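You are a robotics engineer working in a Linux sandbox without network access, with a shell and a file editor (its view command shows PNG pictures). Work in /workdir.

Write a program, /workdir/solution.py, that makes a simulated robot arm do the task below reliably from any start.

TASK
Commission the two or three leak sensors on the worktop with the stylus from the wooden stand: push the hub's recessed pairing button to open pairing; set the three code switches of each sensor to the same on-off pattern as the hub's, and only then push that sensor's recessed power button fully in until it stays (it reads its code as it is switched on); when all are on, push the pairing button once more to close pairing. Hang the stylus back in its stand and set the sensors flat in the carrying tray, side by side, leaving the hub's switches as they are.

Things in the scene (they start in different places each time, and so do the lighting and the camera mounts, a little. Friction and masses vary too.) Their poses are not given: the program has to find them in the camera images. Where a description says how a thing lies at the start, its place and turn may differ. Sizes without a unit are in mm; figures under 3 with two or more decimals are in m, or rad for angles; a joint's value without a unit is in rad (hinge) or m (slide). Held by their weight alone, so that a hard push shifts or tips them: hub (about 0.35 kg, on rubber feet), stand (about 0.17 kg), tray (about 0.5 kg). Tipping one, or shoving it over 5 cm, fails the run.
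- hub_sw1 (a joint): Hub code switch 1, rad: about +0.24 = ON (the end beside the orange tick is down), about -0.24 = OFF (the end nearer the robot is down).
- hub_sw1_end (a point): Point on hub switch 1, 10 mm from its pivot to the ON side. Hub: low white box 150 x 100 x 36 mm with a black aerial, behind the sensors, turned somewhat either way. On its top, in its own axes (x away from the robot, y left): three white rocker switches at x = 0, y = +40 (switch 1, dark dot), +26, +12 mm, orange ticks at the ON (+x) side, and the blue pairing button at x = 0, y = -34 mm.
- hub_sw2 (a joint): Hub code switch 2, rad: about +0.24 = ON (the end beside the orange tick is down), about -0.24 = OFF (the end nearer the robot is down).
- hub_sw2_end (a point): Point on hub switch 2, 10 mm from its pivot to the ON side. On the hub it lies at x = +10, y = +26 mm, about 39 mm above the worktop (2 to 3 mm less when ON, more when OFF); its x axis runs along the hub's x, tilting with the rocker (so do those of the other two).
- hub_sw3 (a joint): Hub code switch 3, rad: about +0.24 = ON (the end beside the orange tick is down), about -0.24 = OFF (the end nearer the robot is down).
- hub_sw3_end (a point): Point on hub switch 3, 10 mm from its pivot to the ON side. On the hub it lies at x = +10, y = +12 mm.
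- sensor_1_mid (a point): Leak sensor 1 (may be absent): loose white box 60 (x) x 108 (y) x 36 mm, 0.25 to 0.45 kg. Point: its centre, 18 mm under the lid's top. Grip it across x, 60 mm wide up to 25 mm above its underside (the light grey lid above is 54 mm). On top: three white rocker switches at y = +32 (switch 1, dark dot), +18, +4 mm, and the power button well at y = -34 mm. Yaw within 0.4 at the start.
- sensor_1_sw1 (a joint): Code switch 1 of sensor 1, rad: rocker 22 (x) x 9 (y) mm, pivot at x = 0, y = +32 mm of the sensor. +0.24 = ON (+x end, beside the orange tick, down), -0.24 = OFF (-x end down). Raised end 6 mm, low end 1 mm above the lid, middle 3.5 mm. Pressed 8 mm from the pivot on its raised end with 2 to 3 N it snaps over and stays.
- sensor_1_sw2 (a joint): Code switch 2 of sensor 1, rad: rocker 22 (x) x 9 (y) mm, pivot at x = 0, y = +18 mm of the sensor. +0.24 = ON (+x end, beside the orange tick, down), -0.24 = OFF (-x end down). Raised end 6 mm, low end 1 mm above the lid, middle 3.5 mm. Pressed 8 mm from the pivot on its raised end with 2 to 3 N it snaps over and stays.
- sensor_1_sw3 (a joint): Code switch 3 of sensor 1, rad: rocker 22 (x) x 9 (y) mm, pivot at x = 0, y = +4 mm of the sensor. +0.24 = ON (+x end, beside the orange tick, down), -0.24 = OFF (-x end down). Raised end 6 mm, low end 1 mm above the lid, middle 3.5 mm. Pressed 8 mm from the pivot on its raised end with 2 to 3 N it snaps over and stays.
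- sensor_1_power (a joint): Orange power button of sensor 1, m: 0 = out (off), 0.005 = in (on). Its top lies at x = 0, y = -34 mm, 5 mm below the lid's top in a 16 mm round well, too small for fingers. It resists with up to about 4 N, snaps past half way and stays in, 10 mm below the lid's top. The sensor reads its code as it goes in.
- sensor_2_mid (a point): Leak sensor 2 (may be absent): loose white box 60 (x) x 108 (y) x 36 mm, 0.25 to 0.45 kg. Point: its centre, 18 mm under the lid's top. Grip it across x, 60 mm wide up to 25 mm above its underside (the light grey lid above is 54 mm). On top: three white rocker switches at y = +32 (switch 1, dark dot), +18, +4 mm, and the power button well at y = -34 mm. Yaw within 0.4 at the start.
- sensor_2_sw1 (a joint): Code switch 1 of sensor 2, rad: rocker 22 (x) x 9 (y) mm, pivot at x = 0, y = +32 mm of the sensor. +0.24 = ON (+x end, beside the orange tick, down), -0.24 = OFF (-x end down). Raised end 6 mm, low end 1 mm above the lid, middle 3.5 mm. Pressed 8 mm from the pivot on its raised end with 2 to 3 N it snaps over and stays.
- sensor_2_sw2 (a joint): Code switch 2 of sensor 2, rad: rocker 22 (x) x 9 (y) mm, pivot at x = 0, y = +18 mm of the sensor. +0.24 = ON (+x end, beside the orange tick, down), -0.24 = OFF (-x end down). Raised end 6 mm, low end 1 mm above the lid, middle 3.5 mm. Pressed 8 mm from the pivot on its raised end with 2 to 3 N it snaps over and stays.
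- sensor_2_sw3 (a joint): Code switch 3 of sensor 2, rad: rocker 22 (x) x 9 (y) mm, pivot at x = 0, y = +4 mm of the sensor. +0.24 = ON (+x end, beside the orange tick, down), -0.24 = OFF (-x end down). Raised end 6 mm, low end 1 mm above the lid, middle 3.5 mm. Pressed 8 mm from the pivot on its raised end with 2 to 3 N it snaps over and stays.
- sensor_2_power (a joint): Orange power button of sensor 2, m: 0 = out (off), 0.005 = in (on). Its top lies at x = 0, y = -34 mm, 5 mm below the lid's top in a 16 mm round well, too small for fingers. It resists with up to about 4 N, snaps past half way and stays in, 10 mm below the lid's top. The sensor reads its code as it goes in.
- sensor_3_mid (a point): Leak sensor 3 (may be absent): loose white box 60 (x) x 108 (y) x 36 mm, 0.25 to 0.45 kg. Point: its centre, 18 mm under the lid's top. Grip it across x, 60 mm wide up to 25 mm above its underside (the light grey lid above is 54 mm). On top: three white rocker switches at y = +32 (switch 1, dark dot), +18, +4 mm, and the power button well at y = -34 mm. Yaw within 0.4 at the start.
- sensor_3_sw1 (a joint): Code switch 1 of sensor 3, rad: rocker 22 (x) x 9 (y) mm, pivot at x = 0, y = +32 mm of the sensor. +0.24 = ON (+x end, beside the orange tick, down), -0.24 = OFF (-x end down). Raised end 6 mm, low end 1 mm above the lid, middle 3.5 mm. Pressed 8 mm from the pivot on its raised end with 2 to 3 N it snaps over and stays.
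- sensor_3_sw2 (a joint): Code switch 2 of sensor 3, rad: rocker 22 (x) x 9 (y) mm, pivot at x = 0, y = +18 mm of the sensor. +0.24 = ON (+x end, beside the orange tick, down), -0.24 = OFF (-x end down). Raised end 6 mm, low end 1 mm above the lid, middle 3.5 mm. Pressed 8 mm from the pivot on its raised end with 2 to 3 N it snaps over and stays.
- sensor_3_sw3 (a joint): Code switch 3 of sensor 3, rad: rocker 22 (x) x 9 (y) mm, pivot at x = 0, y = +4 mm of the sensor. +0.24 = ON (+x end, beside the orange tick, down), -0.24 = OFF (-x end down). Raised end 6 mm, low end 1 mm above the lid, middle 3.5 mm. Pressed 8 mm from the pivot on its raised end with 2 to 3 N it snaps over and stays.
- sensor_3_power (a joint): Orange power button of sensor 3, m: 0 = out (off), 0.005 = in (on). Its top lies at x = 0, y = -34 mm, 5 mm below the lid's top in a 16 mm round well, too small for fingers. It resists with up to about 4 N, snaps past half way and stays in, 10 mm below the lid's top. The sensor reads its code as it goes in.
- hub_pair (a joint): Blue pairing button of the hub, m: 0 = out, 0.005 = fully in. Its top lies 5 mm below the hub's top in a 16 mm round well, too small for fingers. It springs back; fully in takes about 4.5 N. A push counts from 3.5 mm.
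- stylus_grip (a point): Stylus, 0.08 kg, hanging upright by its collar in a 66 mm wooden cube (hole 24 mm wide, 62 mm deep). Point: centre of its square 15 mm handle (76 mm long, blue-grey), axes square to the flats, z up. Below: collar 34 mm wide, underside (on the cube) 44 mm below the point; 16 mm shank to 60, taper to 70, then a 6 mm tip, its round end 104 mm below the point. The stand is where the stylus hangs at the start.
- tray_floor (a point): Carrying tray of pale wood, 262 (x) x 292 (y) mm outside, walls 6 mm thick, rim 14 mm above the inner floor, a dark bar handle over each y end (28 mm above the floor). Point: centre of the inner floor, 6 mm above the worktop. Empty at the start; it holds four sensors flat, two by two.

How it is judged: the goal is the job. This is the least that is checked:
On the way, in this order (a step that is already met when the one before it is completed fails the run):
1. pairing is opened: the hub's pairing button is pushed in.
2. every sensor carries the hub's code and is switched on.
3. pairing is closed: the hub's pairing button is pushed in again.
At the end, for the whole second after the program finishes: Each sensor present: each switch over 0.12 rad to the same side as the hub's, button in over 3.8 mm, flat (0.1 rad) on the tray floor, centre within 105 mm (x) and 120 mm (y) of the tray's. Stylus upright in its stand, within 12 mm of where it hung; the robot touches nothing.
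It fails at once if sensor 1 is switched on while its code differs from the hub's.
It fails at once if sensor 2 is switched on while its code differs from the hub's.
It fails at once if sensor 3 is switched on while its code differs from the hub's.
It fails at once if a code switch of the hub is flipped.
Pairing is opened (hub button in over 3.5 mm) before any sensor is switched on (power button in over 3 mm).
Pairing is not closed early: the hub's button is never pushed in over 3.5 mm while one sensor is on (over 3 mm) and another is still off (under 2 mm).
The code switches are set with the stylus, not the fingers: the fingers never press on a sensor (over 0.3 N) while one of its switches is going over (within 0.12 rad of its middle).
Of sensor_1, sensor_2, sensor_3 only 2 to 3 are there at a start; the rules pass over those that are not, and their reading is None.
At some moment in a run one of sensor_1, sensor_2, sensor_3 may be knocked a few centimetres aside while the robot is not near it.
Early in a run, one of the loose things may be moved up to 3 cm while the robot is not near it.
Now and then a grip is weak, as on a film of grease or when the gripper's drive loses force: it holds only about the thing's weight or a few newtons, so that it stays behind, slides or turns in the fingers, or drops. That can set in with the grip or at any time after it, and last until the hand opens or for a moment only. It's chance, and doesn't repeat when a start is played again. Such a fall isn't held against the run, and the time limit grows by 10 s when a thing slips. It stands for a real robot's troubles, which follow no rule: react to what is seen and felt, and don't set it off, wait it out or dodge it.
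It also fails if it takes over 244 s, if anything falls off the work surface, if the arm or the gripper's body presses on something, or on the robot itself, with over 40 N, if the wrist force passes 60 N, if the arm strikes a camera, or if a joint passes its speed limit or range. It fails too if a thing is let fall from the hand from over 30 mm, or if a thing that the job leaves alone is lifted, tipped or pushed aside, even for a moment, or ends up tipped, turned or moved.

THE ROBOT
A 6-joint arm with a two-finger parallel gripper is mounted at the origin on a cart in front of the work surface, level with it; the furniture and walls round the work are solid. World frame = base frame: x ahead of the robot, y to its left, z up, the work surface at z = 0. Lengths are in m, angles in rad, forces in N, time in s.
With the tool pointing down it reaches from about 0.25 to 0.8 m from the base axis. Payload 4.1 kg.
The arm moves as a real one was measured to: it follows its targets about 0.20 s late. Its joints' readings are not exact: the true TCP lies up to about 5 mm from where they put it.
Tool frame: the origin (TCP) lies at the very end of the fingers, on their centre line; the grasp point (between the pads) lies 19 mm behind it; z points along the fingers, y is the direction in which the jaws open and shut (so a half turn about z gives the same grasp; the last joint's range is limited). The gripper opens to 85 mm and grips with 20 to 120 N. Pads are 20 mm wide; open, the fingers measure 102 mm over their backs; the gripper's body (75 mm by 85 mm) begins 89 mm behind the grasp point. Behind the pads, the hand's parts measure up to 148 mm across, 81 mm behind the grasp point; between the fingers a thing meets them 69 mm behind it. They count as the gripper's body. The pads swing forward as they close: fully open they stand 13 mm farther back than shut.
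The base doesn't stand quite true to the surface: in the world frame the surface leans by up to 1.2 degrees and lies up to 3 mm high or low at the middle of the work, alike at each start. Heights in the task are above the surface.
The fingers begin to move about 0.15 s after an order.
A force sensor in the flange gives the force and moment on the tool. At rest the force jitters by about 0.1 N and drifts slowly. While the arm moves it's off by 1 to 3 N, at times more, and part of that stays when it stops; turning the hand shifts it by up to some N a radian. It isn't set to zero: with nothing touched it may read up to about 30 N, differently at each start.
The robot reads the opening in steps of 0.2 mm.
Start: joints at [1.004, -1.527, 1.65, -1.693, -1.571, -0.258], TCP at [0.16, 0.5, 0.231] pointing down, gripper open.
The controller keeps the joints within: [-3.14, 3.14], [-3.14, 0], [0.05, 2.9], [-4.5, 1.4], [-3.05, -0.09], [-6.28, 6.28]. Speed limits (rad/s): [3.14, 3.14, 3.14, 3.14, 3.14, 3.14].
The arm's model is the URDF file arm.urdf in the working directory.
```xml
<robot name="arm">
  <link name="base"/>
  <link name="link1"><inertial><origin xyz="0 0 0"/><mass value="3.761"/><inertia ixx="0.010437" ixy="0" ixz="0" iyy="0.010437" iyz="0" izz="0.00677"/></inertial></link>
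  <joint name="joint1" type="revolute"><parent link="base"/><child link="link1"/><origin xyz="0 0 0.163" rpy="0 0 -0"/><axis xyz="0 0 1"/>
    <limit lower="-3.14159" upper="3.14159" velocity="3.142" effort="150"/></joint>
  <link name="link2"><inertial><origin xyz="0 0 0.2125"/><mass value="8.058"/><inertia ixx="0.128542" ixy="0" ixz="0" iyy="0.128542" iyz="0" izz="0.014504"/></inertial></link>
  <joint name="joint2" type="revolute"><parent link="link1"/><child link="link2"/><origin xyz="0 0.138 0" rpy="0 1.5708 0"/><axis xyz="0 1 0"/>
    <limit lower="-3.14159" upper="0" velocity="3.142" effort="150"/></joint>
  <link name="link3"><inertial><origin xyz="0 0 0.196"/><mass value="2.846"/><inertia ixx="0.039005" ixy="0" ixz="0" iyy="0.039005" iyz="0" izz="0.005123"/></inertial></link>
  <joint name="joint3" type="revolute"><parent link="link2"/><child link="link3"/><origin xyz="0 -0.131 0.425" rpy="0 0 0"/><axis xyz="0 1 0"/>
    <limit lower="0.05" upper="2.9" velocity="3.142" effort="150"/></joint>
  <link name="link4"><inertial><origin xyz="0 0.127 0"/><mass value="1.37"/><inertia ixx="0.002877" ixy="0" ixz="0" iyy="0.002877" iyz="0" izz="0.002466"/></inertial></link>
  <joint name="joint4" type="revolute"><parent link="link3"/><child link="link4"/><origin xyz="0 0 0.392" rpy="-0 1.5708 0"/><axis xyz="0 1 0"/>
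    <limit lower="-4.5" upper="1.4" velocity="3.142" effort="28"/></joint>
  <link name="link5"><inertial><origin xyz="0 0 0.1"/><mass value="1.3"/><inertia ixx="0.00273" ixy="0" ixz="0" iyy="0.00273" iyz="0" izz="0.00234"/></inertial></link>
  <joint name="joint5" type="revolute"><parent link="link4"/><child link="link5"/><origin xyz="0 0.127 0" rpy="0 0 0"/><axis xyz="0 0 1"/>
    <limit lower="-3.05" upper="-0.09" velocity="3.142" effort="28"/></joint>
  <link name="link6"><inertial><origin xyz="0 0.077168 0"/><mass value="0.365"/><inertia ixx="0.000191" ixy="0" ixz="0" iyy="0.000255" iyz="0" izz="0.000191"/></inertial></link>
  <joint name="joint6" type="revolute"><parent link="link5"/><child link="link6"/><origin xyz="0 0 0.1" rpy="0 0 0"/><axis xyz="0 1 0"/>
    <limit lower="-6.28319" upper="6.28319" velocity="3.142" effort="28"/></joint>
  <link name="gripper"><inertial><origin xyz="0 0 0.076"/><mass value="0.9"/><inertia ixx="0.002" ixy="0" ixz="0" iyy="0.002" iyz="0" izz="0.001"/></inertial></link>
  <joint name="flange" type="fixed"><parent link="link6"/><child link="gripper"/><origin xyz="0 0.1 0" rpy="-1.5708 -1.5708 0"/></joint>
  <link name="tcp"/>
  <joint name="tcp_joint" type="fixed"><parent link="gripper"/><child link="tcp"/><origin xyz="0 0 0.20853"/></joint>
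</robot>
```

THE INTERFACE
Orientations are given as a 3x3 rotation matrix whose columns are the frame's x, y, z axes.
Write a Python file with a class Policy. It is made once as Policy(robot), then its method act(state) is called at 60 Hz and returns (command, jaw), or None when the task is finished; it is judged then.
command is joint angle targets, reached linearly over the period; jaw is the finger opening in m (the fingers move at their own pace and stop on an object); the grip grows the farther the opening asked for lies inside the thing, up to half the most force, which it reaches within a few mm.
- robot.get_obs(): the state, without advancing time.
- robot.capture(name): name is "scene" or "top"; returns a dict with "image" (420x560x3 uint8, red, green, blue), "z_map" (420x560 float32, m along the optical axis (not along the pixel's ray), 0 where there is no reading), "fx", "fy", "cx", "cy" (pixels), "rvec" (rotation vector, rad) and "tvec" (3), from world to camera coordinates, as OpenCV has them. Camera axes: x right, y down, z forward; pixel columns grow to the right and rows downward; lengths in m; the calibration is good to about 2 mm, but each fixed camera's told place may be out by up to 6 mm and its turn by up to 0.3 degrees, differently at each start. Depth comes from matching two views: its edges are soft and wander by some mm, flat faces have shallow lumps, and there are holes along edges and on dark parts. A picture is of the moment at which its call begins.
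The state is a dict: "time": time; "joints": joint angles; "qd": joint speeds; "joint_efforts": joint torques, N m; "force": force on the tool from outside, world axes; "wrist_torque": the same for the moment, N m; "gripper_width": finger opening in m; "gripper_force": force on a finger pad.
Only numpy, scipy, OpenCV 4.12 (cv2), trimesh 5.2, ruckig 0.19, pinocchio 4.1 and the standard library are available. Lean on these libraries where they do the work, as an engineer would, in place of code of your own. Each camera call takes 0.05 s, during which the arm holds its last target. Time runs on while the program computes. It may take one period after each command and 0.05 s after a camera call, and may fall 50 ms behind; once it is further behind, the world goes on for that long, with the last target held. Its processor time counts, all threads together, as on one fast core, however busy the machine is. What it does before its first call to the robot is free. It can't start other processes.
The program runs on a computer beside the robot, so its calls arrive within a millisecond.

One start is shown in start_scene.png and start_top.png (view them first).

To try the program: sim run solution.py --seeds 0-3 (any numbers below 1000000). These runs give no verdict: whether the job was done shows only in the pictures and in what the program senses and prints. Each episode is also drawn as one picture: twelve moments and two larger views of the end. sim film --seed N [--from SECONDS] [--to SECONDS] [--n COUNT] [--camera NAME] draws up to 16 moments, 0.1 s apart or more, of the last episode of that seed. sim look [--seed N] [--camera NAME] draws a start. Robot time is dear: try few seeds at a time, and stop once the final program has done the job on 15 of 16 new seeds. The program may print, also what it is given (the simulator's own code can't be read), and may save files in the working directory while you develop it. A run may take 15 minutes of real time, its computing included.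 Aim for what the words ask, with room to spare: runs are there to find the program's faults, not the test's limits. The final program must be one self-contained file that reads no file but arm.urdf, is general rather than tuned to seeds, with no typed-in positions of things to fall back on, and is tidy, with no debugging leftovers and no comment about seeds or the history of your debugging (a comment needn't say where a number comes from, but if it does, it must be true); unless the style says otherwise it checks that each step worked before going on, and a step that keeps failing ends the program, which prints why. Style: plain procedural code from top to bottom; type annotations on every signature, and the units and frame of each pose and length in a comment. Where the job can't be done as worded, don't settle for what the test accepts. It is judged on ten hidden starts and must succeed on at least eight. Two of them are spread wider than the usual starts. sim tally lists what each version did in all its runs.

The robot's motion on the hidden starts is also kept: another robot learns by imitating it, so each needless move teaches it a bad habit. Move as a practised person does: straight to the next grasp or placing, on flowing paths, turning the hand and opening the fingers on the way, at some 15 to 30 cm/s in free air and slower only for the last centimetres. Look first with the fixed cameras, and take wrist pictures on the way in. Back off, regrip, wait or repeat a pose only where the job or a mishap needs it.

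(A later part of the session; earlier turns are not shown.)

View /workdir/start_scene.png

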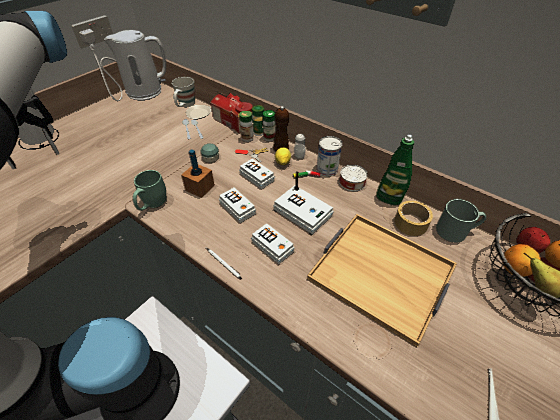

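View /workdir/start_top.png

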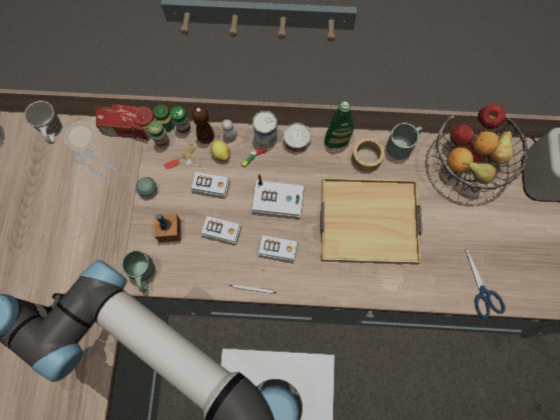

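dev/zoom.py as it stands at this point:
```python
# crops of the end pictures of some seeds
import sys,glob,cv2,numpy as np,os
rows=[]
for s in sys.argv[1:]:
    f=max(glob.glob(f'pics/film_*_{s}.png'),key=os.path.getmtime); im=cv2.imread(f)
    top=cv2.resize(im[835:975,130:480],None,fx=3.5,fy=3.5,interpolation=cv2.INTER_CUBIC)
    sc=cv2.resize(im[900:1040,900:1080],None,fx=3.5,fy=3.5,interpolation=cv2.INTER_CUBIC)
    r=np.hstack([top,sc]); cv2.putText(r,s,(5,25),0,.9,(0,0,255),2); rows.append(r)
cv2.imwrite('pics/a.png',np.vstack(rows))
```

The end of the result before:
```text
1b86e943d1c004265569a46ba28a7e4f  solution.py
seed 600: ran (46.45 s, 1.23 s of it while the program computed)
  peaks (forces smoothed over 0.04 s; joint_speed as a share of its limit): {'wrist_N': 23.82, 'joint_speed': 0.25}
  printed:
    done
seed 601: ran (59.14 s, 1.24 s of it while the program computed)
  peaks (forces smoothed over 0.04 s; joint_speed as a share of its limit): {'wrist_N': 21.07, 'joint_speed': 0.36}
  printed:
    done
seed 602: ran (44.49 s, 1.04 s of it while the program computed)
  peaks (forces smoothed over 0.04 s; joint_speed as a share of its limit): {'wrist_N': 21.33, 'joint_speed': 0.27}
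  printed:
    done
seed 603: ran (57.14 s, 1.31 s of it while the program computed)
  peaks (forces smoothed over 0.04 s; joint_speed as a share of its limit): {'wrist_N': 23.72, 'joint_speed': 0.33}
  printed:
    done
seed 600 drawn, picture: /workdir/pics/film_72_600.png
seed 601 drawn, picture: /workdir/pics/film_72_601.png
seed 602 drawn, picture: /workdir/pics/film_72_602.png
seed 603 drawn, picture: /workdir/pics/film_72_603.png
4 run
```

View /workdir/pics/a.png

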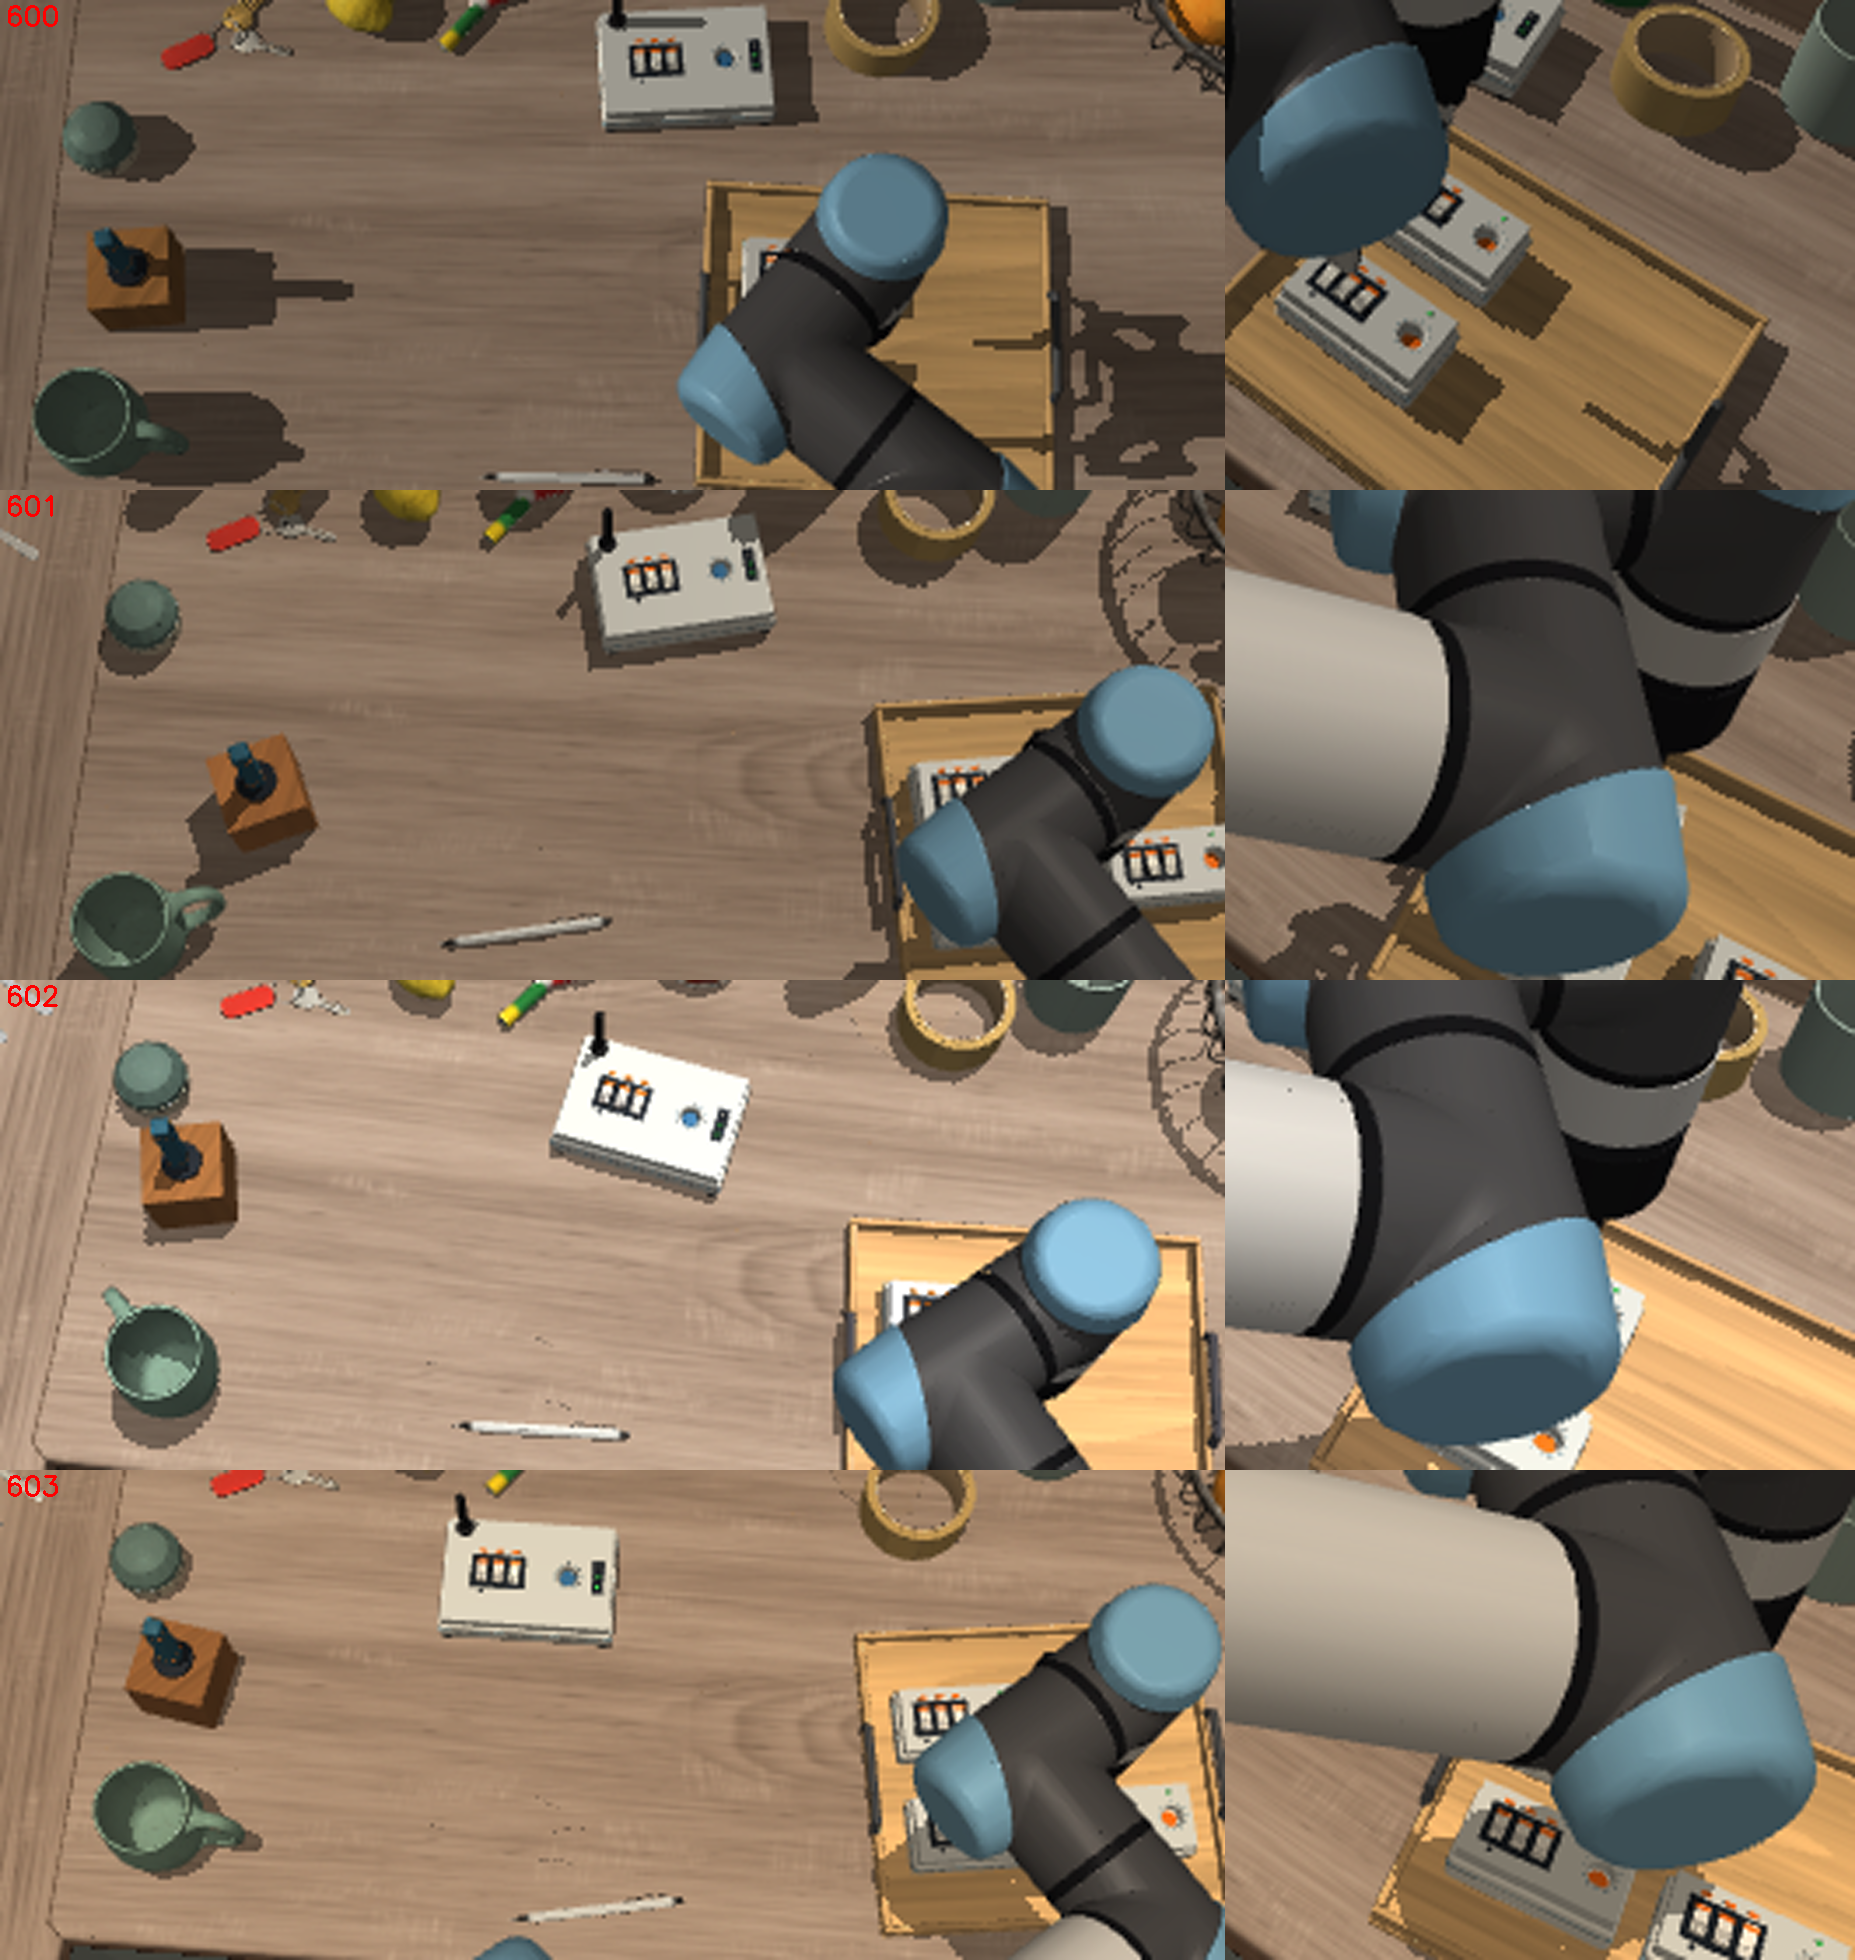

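```bash
cd /workdir && sim run solution.py --seeds 604-607 2>&1 | cut -c1-200 && python dev/zoom.py 604 605 606 607
```

View /workdir/pics/a.png

```text
seed 604: ran (61.78 s, 1.17 s of it while the program computed)
  peaks (forces smoothed over 0.04 s; joint_speed as a share of its limit): {'wrist_N': 25.87, 'joint_speed': 0.24}
  printed:
    done
seed 605: ran (64.11 s, 2.33 s of it while the program computed)
  peaks (forces smoothed over 0.04 s; joint_speed as a share of its limit): {'wrist_N': 19.6, 'joint_speed': 0.29}
  printed:
    sensor 3 is sliding in the fingers
    no hold of sensor 3
    looking where sensor 3 lies now
    done
seed 606: ran (62.71 s, 2.06 s of it while the program computed)
  peaks (forces smoothed over 0.04 s; joint_speed as a share of its limit): {'wrist_N': 20.98, 'joint_speed': 0.36}
  printed:
    done
seed 607: ran (44.87 s, 0.98 s of it while the program computed)
  peaks (forces smoothed over 0.04 s; joint_speed as a share of its limit): {'wrist_N': 22.71, 'joint_speed': 0.28}
  printed:
    done
seed 604 drawn, picture: /workdir/pics/film_76_604.png
seed 605 drawn, picture: /workdir/pics/film_76_605.png
seed 606 drawn, picture: /workdir/pics/film_76_606.png
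seed 607 drawn, picture: /workdir/pics/film_76_607.png
4 run
```

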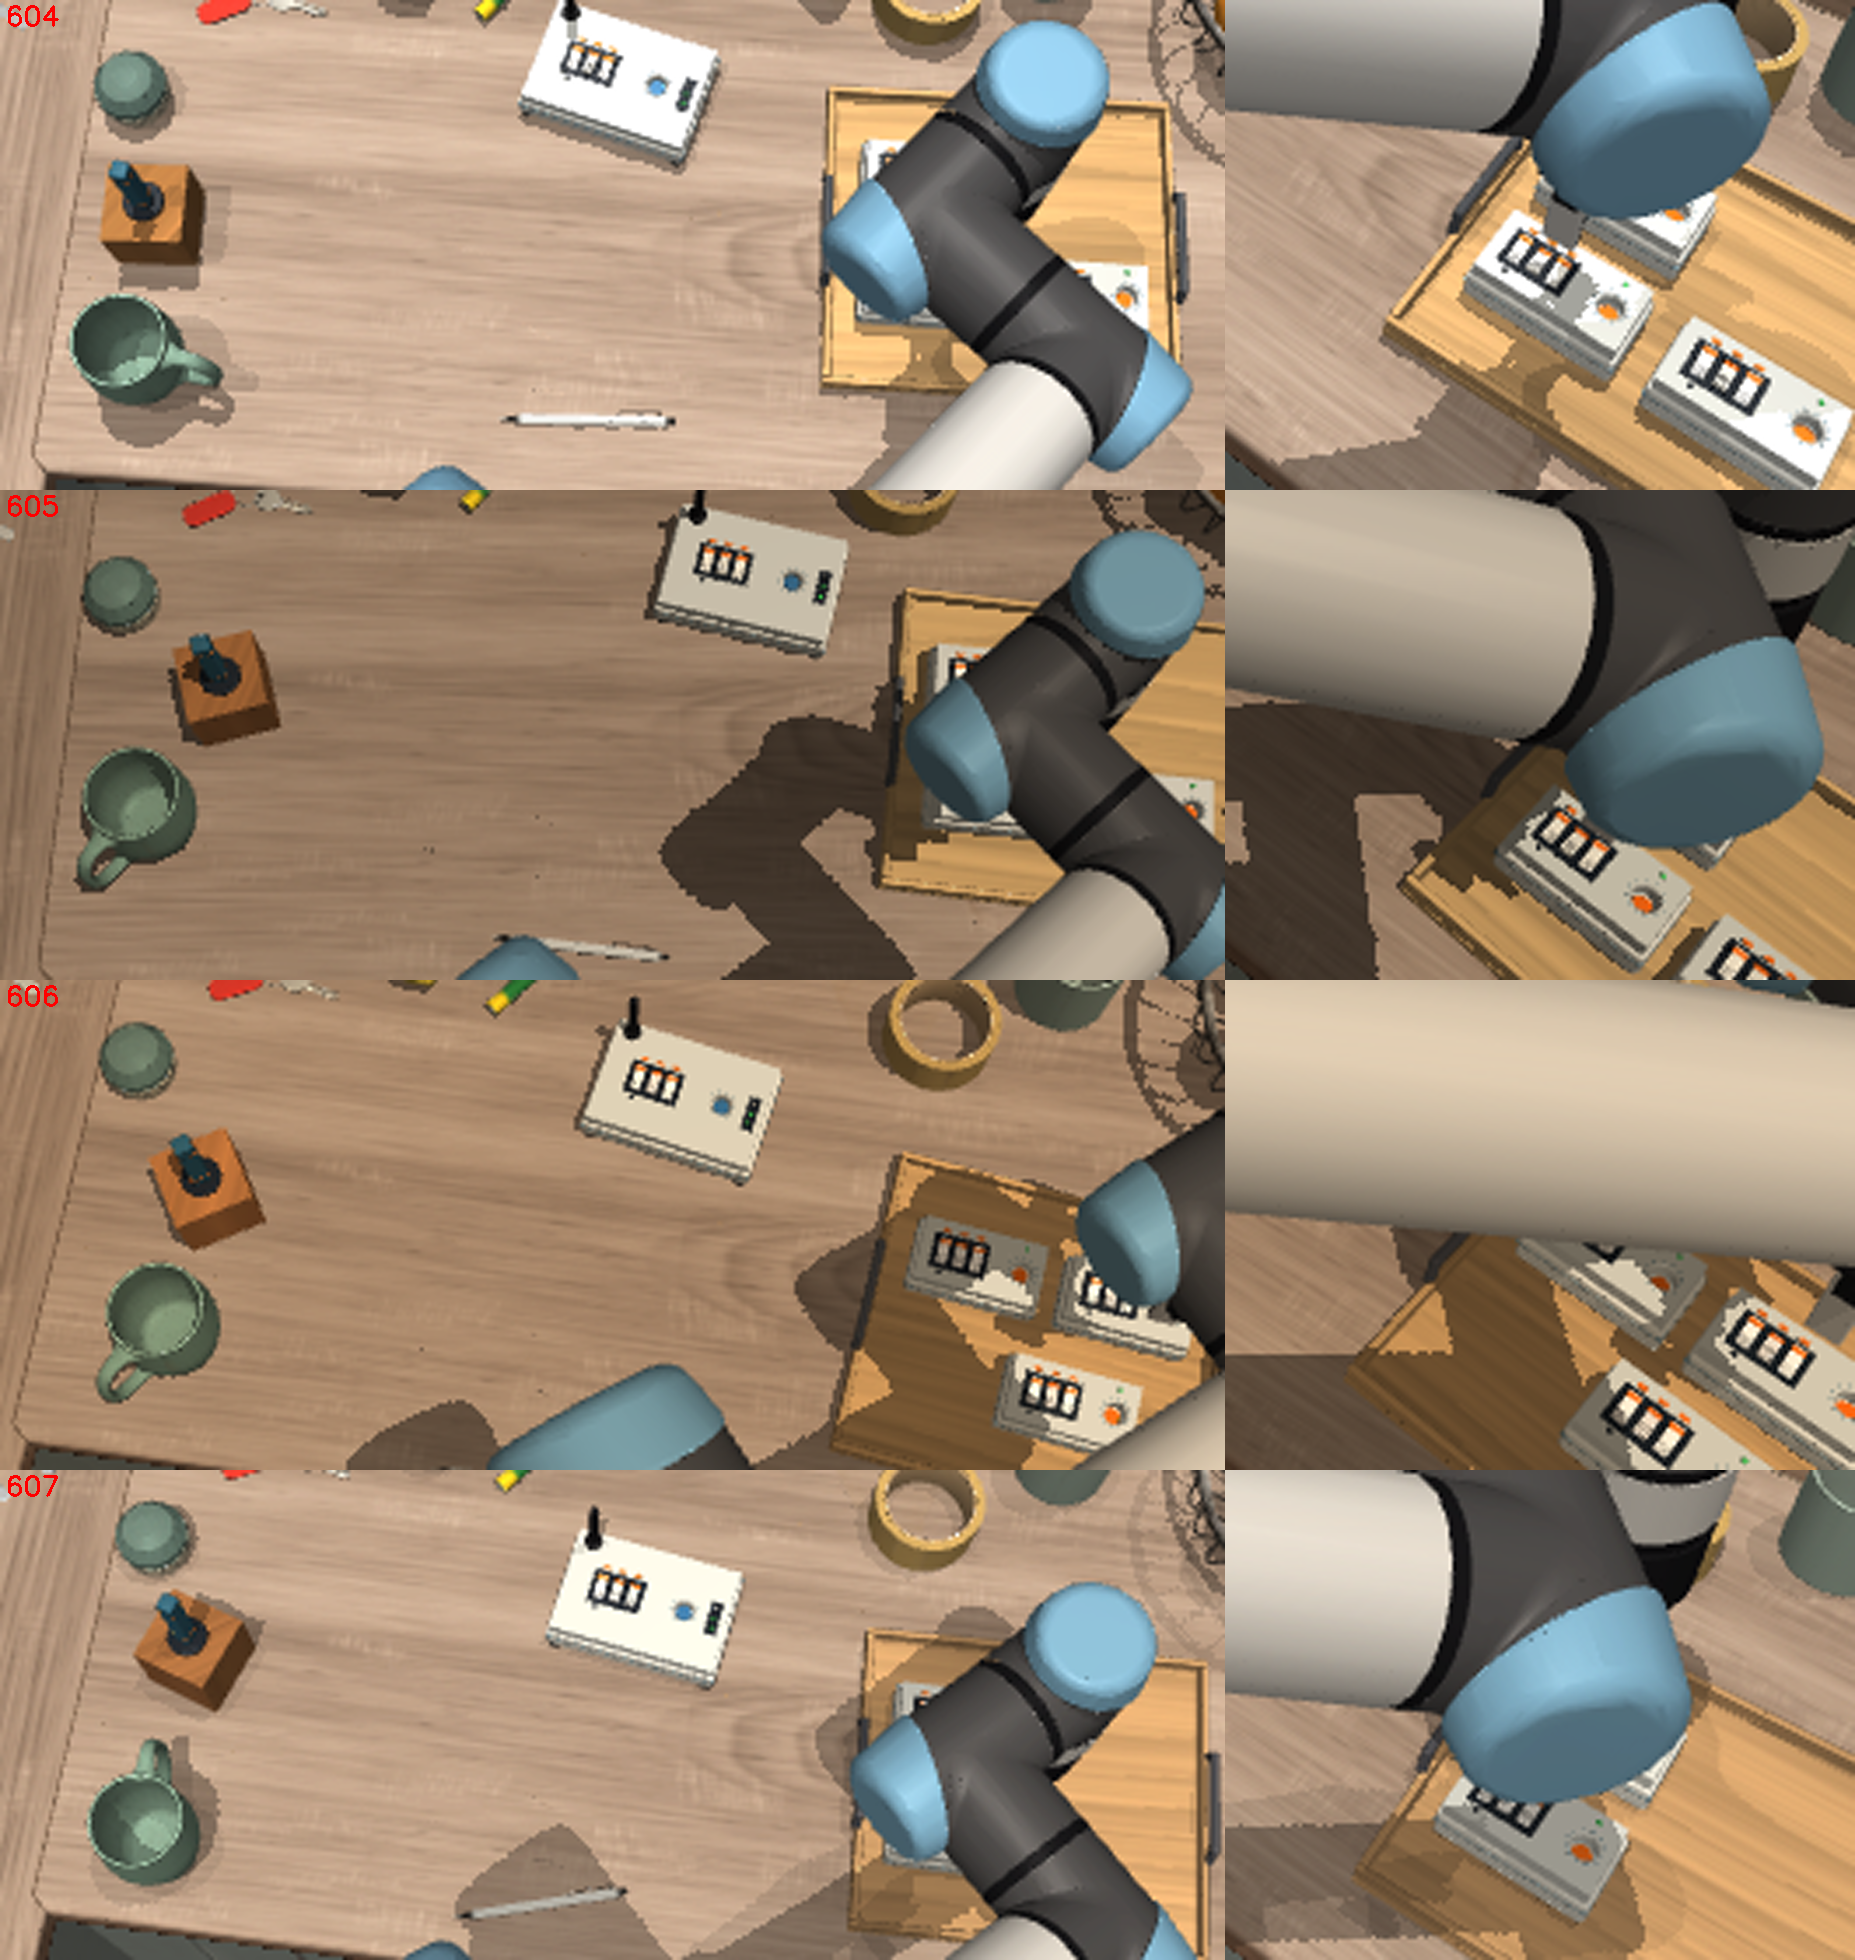

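```bash
cd /workdir && sim run solution.py --seeds 608-611 2>&1 | cut -c1-200 && python dev/zoom.py 608 609 610 611
```

View /workdir/pics/a.png

```text
seed 608: ran (61.58 s, 1.47 s of it while the program computed)
  peaks (forces smoothed over 0.04 s; joint_speed as a share of its limit): {'wrist_N': 19.46, 'joint_speed': 0.31}
  printed:
    done
seed 609: ran (49.53 s, 1.37 s of it while the program computed)
  peaks (forces smoothed over 0.04 s; joint_speed as a share of its limit): {'wrist_N': 20.4, 'joint_speed': 0.32}
  printed:
    done
seed 610: ran (59.38 s, 1.13 s of it while the program computed)
  peaks (forces smoothed over 0.04 s; joint_speed as a share of its limit): {'wrist_N': 23.29, 'joint_speed': 0.29}
  printed:
    done
seed 611: ran (61.35 s, 1.35 s of it while the program computed)
  peaks (forces smoothed over 0.04 s; joint_speed as a share of its limit): {'wrist_N': 24.9, 'joint_speed': 0.27}
  printed:
    done
seed 608 drawn, picture: /workdir/pics/film_80_608.png
seed 609 drawn, picture: /workdir/pics/film_80_609.png
seed 610 drawn, picture: /workdir/pics/film_80_610.png
seed 611 drawn, picture: /workdir/pics/film_80_611.png
4 run
```

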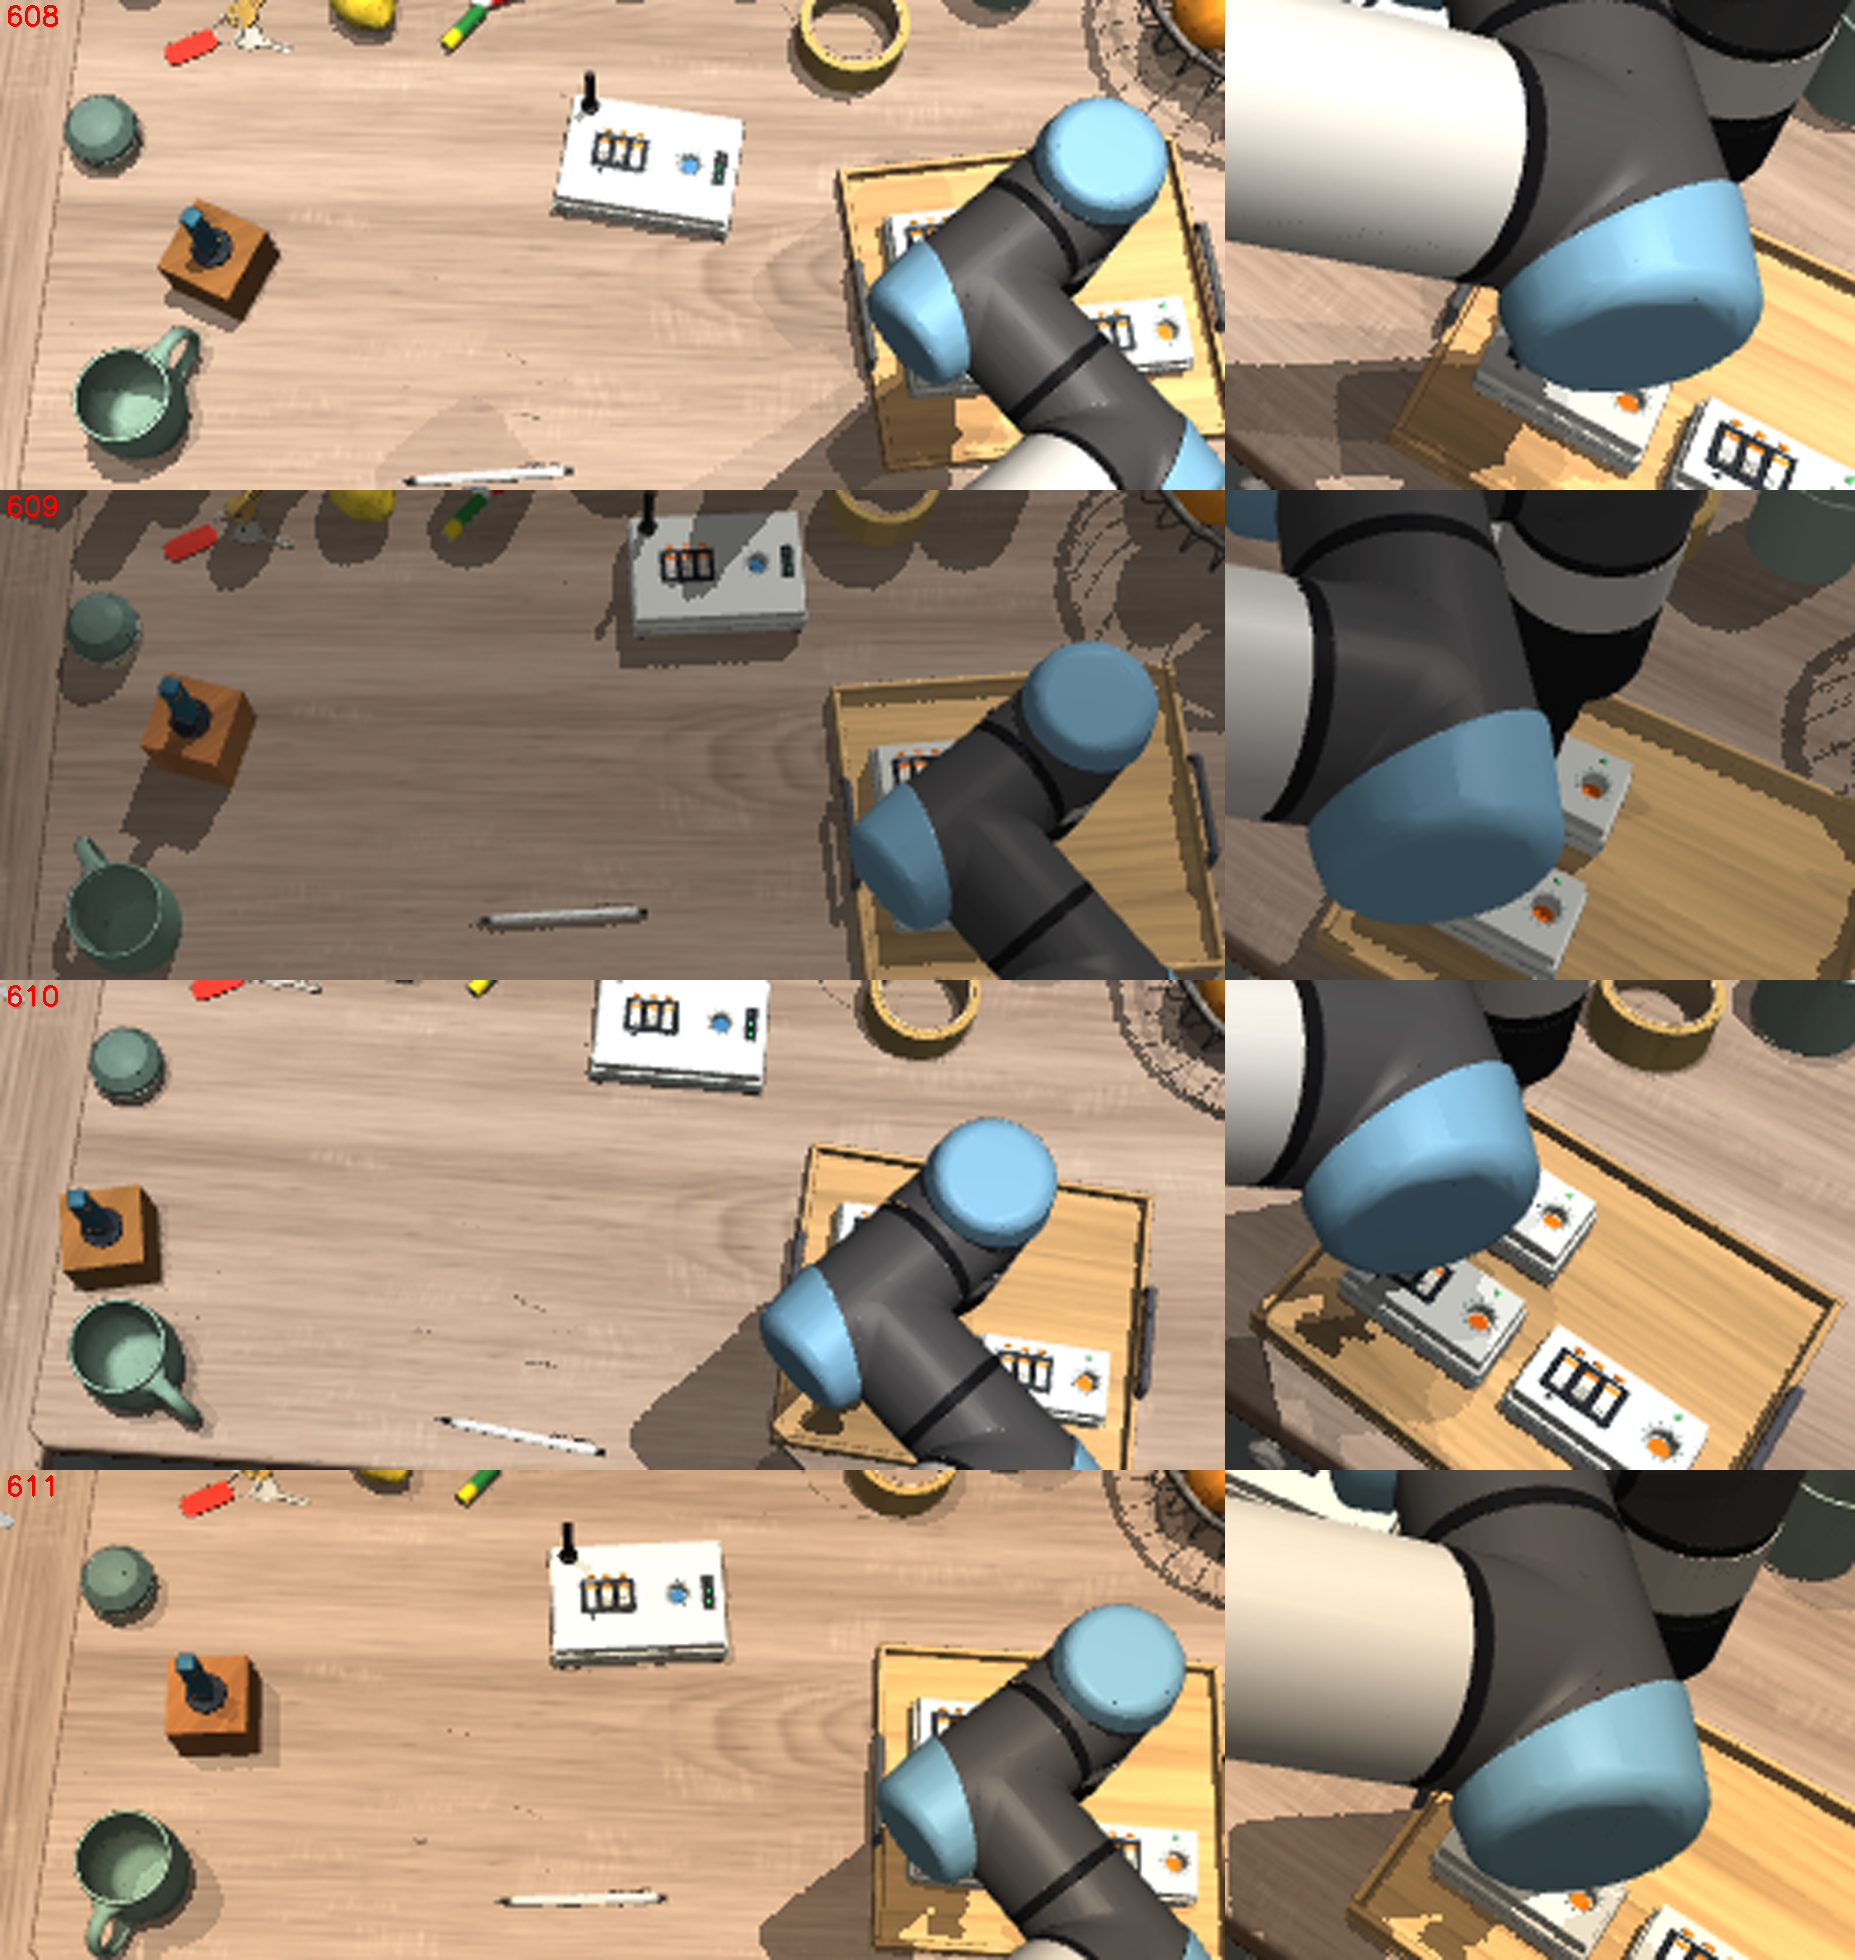

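```bash
cd /workdir && sim run solution.py --seeds 612-615 2>&1 | cut -c1-200 && python dev/zoom.py 612 613 614 615; sim tally | tail -12; md5sum solution.py
```

View /workdir/pics/a.png

```text
seed 612: ran (62.82 s, 1.37 s of it while the program computed)
  peaks (forces smoothed over 0.04 s; joint_speed as a share of its limit): {'wrist_N': 23.09, 'joint_speed': 0.26}
  printed:
    done
seed 613: ran (45.08 s, 1.12 s of it while the program computed)
  peaks (forces smoothed over 0.04 s; joint_speed as a share of its limit): {'wrist_N': 24.46, 'joint_speed': 0.36}
  printed:
    done
seed 614: ran (62.83 s, 1.16 s of it while the program computed)
  peaks (forces smoothed over 0.04 s; joint_speed as a share of its limit): {'wrist_N': 22.86, 'joint_speed': 0.29}
  printed:
    done
seed 615: ran (65.23 s, 1.43 s of it while the program computed)
  peaks (forces smoothed over 0.04 s; joint_speed as a share of its limit): {'wrist_N': 20.06, 'joint_speed': 0.26}
  printed:
    sensor 3 is sliding in the fingers
    no hold of sensor 3
    looking where sensor 3 lies now
    done
seed 612 drawn, picture: /workdir/pics/film_84_612.png
seed 613 drawn, picture: /workdir/pics/film_84_613.png
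seed 614 drawn, picture: /workdir/pics/film_84_614.png
seed 615 drawn, picture: /workdir/pics/film_84_615.png
4 run
version 10, dev/run.py: 4 runs, on seeds 203,205-206,211; peak wrist force 26 N, highest fall 0 mm, largest shift of a thing to be left alone 3 mm
version 11, solution.py: 4 runs, on seeds 300-303; peak wrist force 25 N, highest fall 0 mm, largest shift of a thing to be left alone 3 mm
version 12, dev/run.py: 1 runs, on seeds 301; peak wrist force 26 N, highest fall 4 mm, largest shift of a thing to be left alone 1 mm
version 13, dev/run.py: 1 runs, on seeds 301; peak wrist force 26 N, highest fall 0 mm, largest shift of a thing to be left alone 1 mm
version 14, solution.py: 4 runs, on seeds 400-403; peak wrist force 24 N, highest fall 0 mm, largest shift of a thing to be left alone 2 mm
version 15, dev/run.py: 3 runs, on seeds 208,401-402; peak wrist force 24 N, highest fall 42 mm, largest shift of a thing to be left alone 2 mm
version 16, dev/run.py: 3 runs, on seeds 208,401-402; peak wrist force 62 N, highest fall 34 mm, largest shift of a thing to be left alone 22 mm
version 17, dev/run.py: 3 runs, on seeds 208,401-402; peak wrist force 45 N, highest fall 48 mm, largest shift of a thing to be left alone 0 mm
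version 18, solution.py: 8 runs, on seeds 500-507; peak wrist force 23 N, highest fall 44 mm, largest shift of a thing to be left alone 147 mm
version 19, dev/run.py: 1 runs, on seeds 505; peak wrist force 13 N, highest fall 0 mm, largest shift of a thing to be left alone 165 mm
version 20, dev/run.py: 2 runs, on seeds 214,505; peak wrist force 62 N, highest fall 18 mm, largest shift of a thing to be left alone 154 mm
version 21, solution.py as it stands: 16 runs, on seeds 600-615; peak wrist force 26 N, highest fall 0 mm, largest shift of a thing to be left alone 15 mm
1b86e943d1c004265569a46ba28a7e4f  solution.py
```

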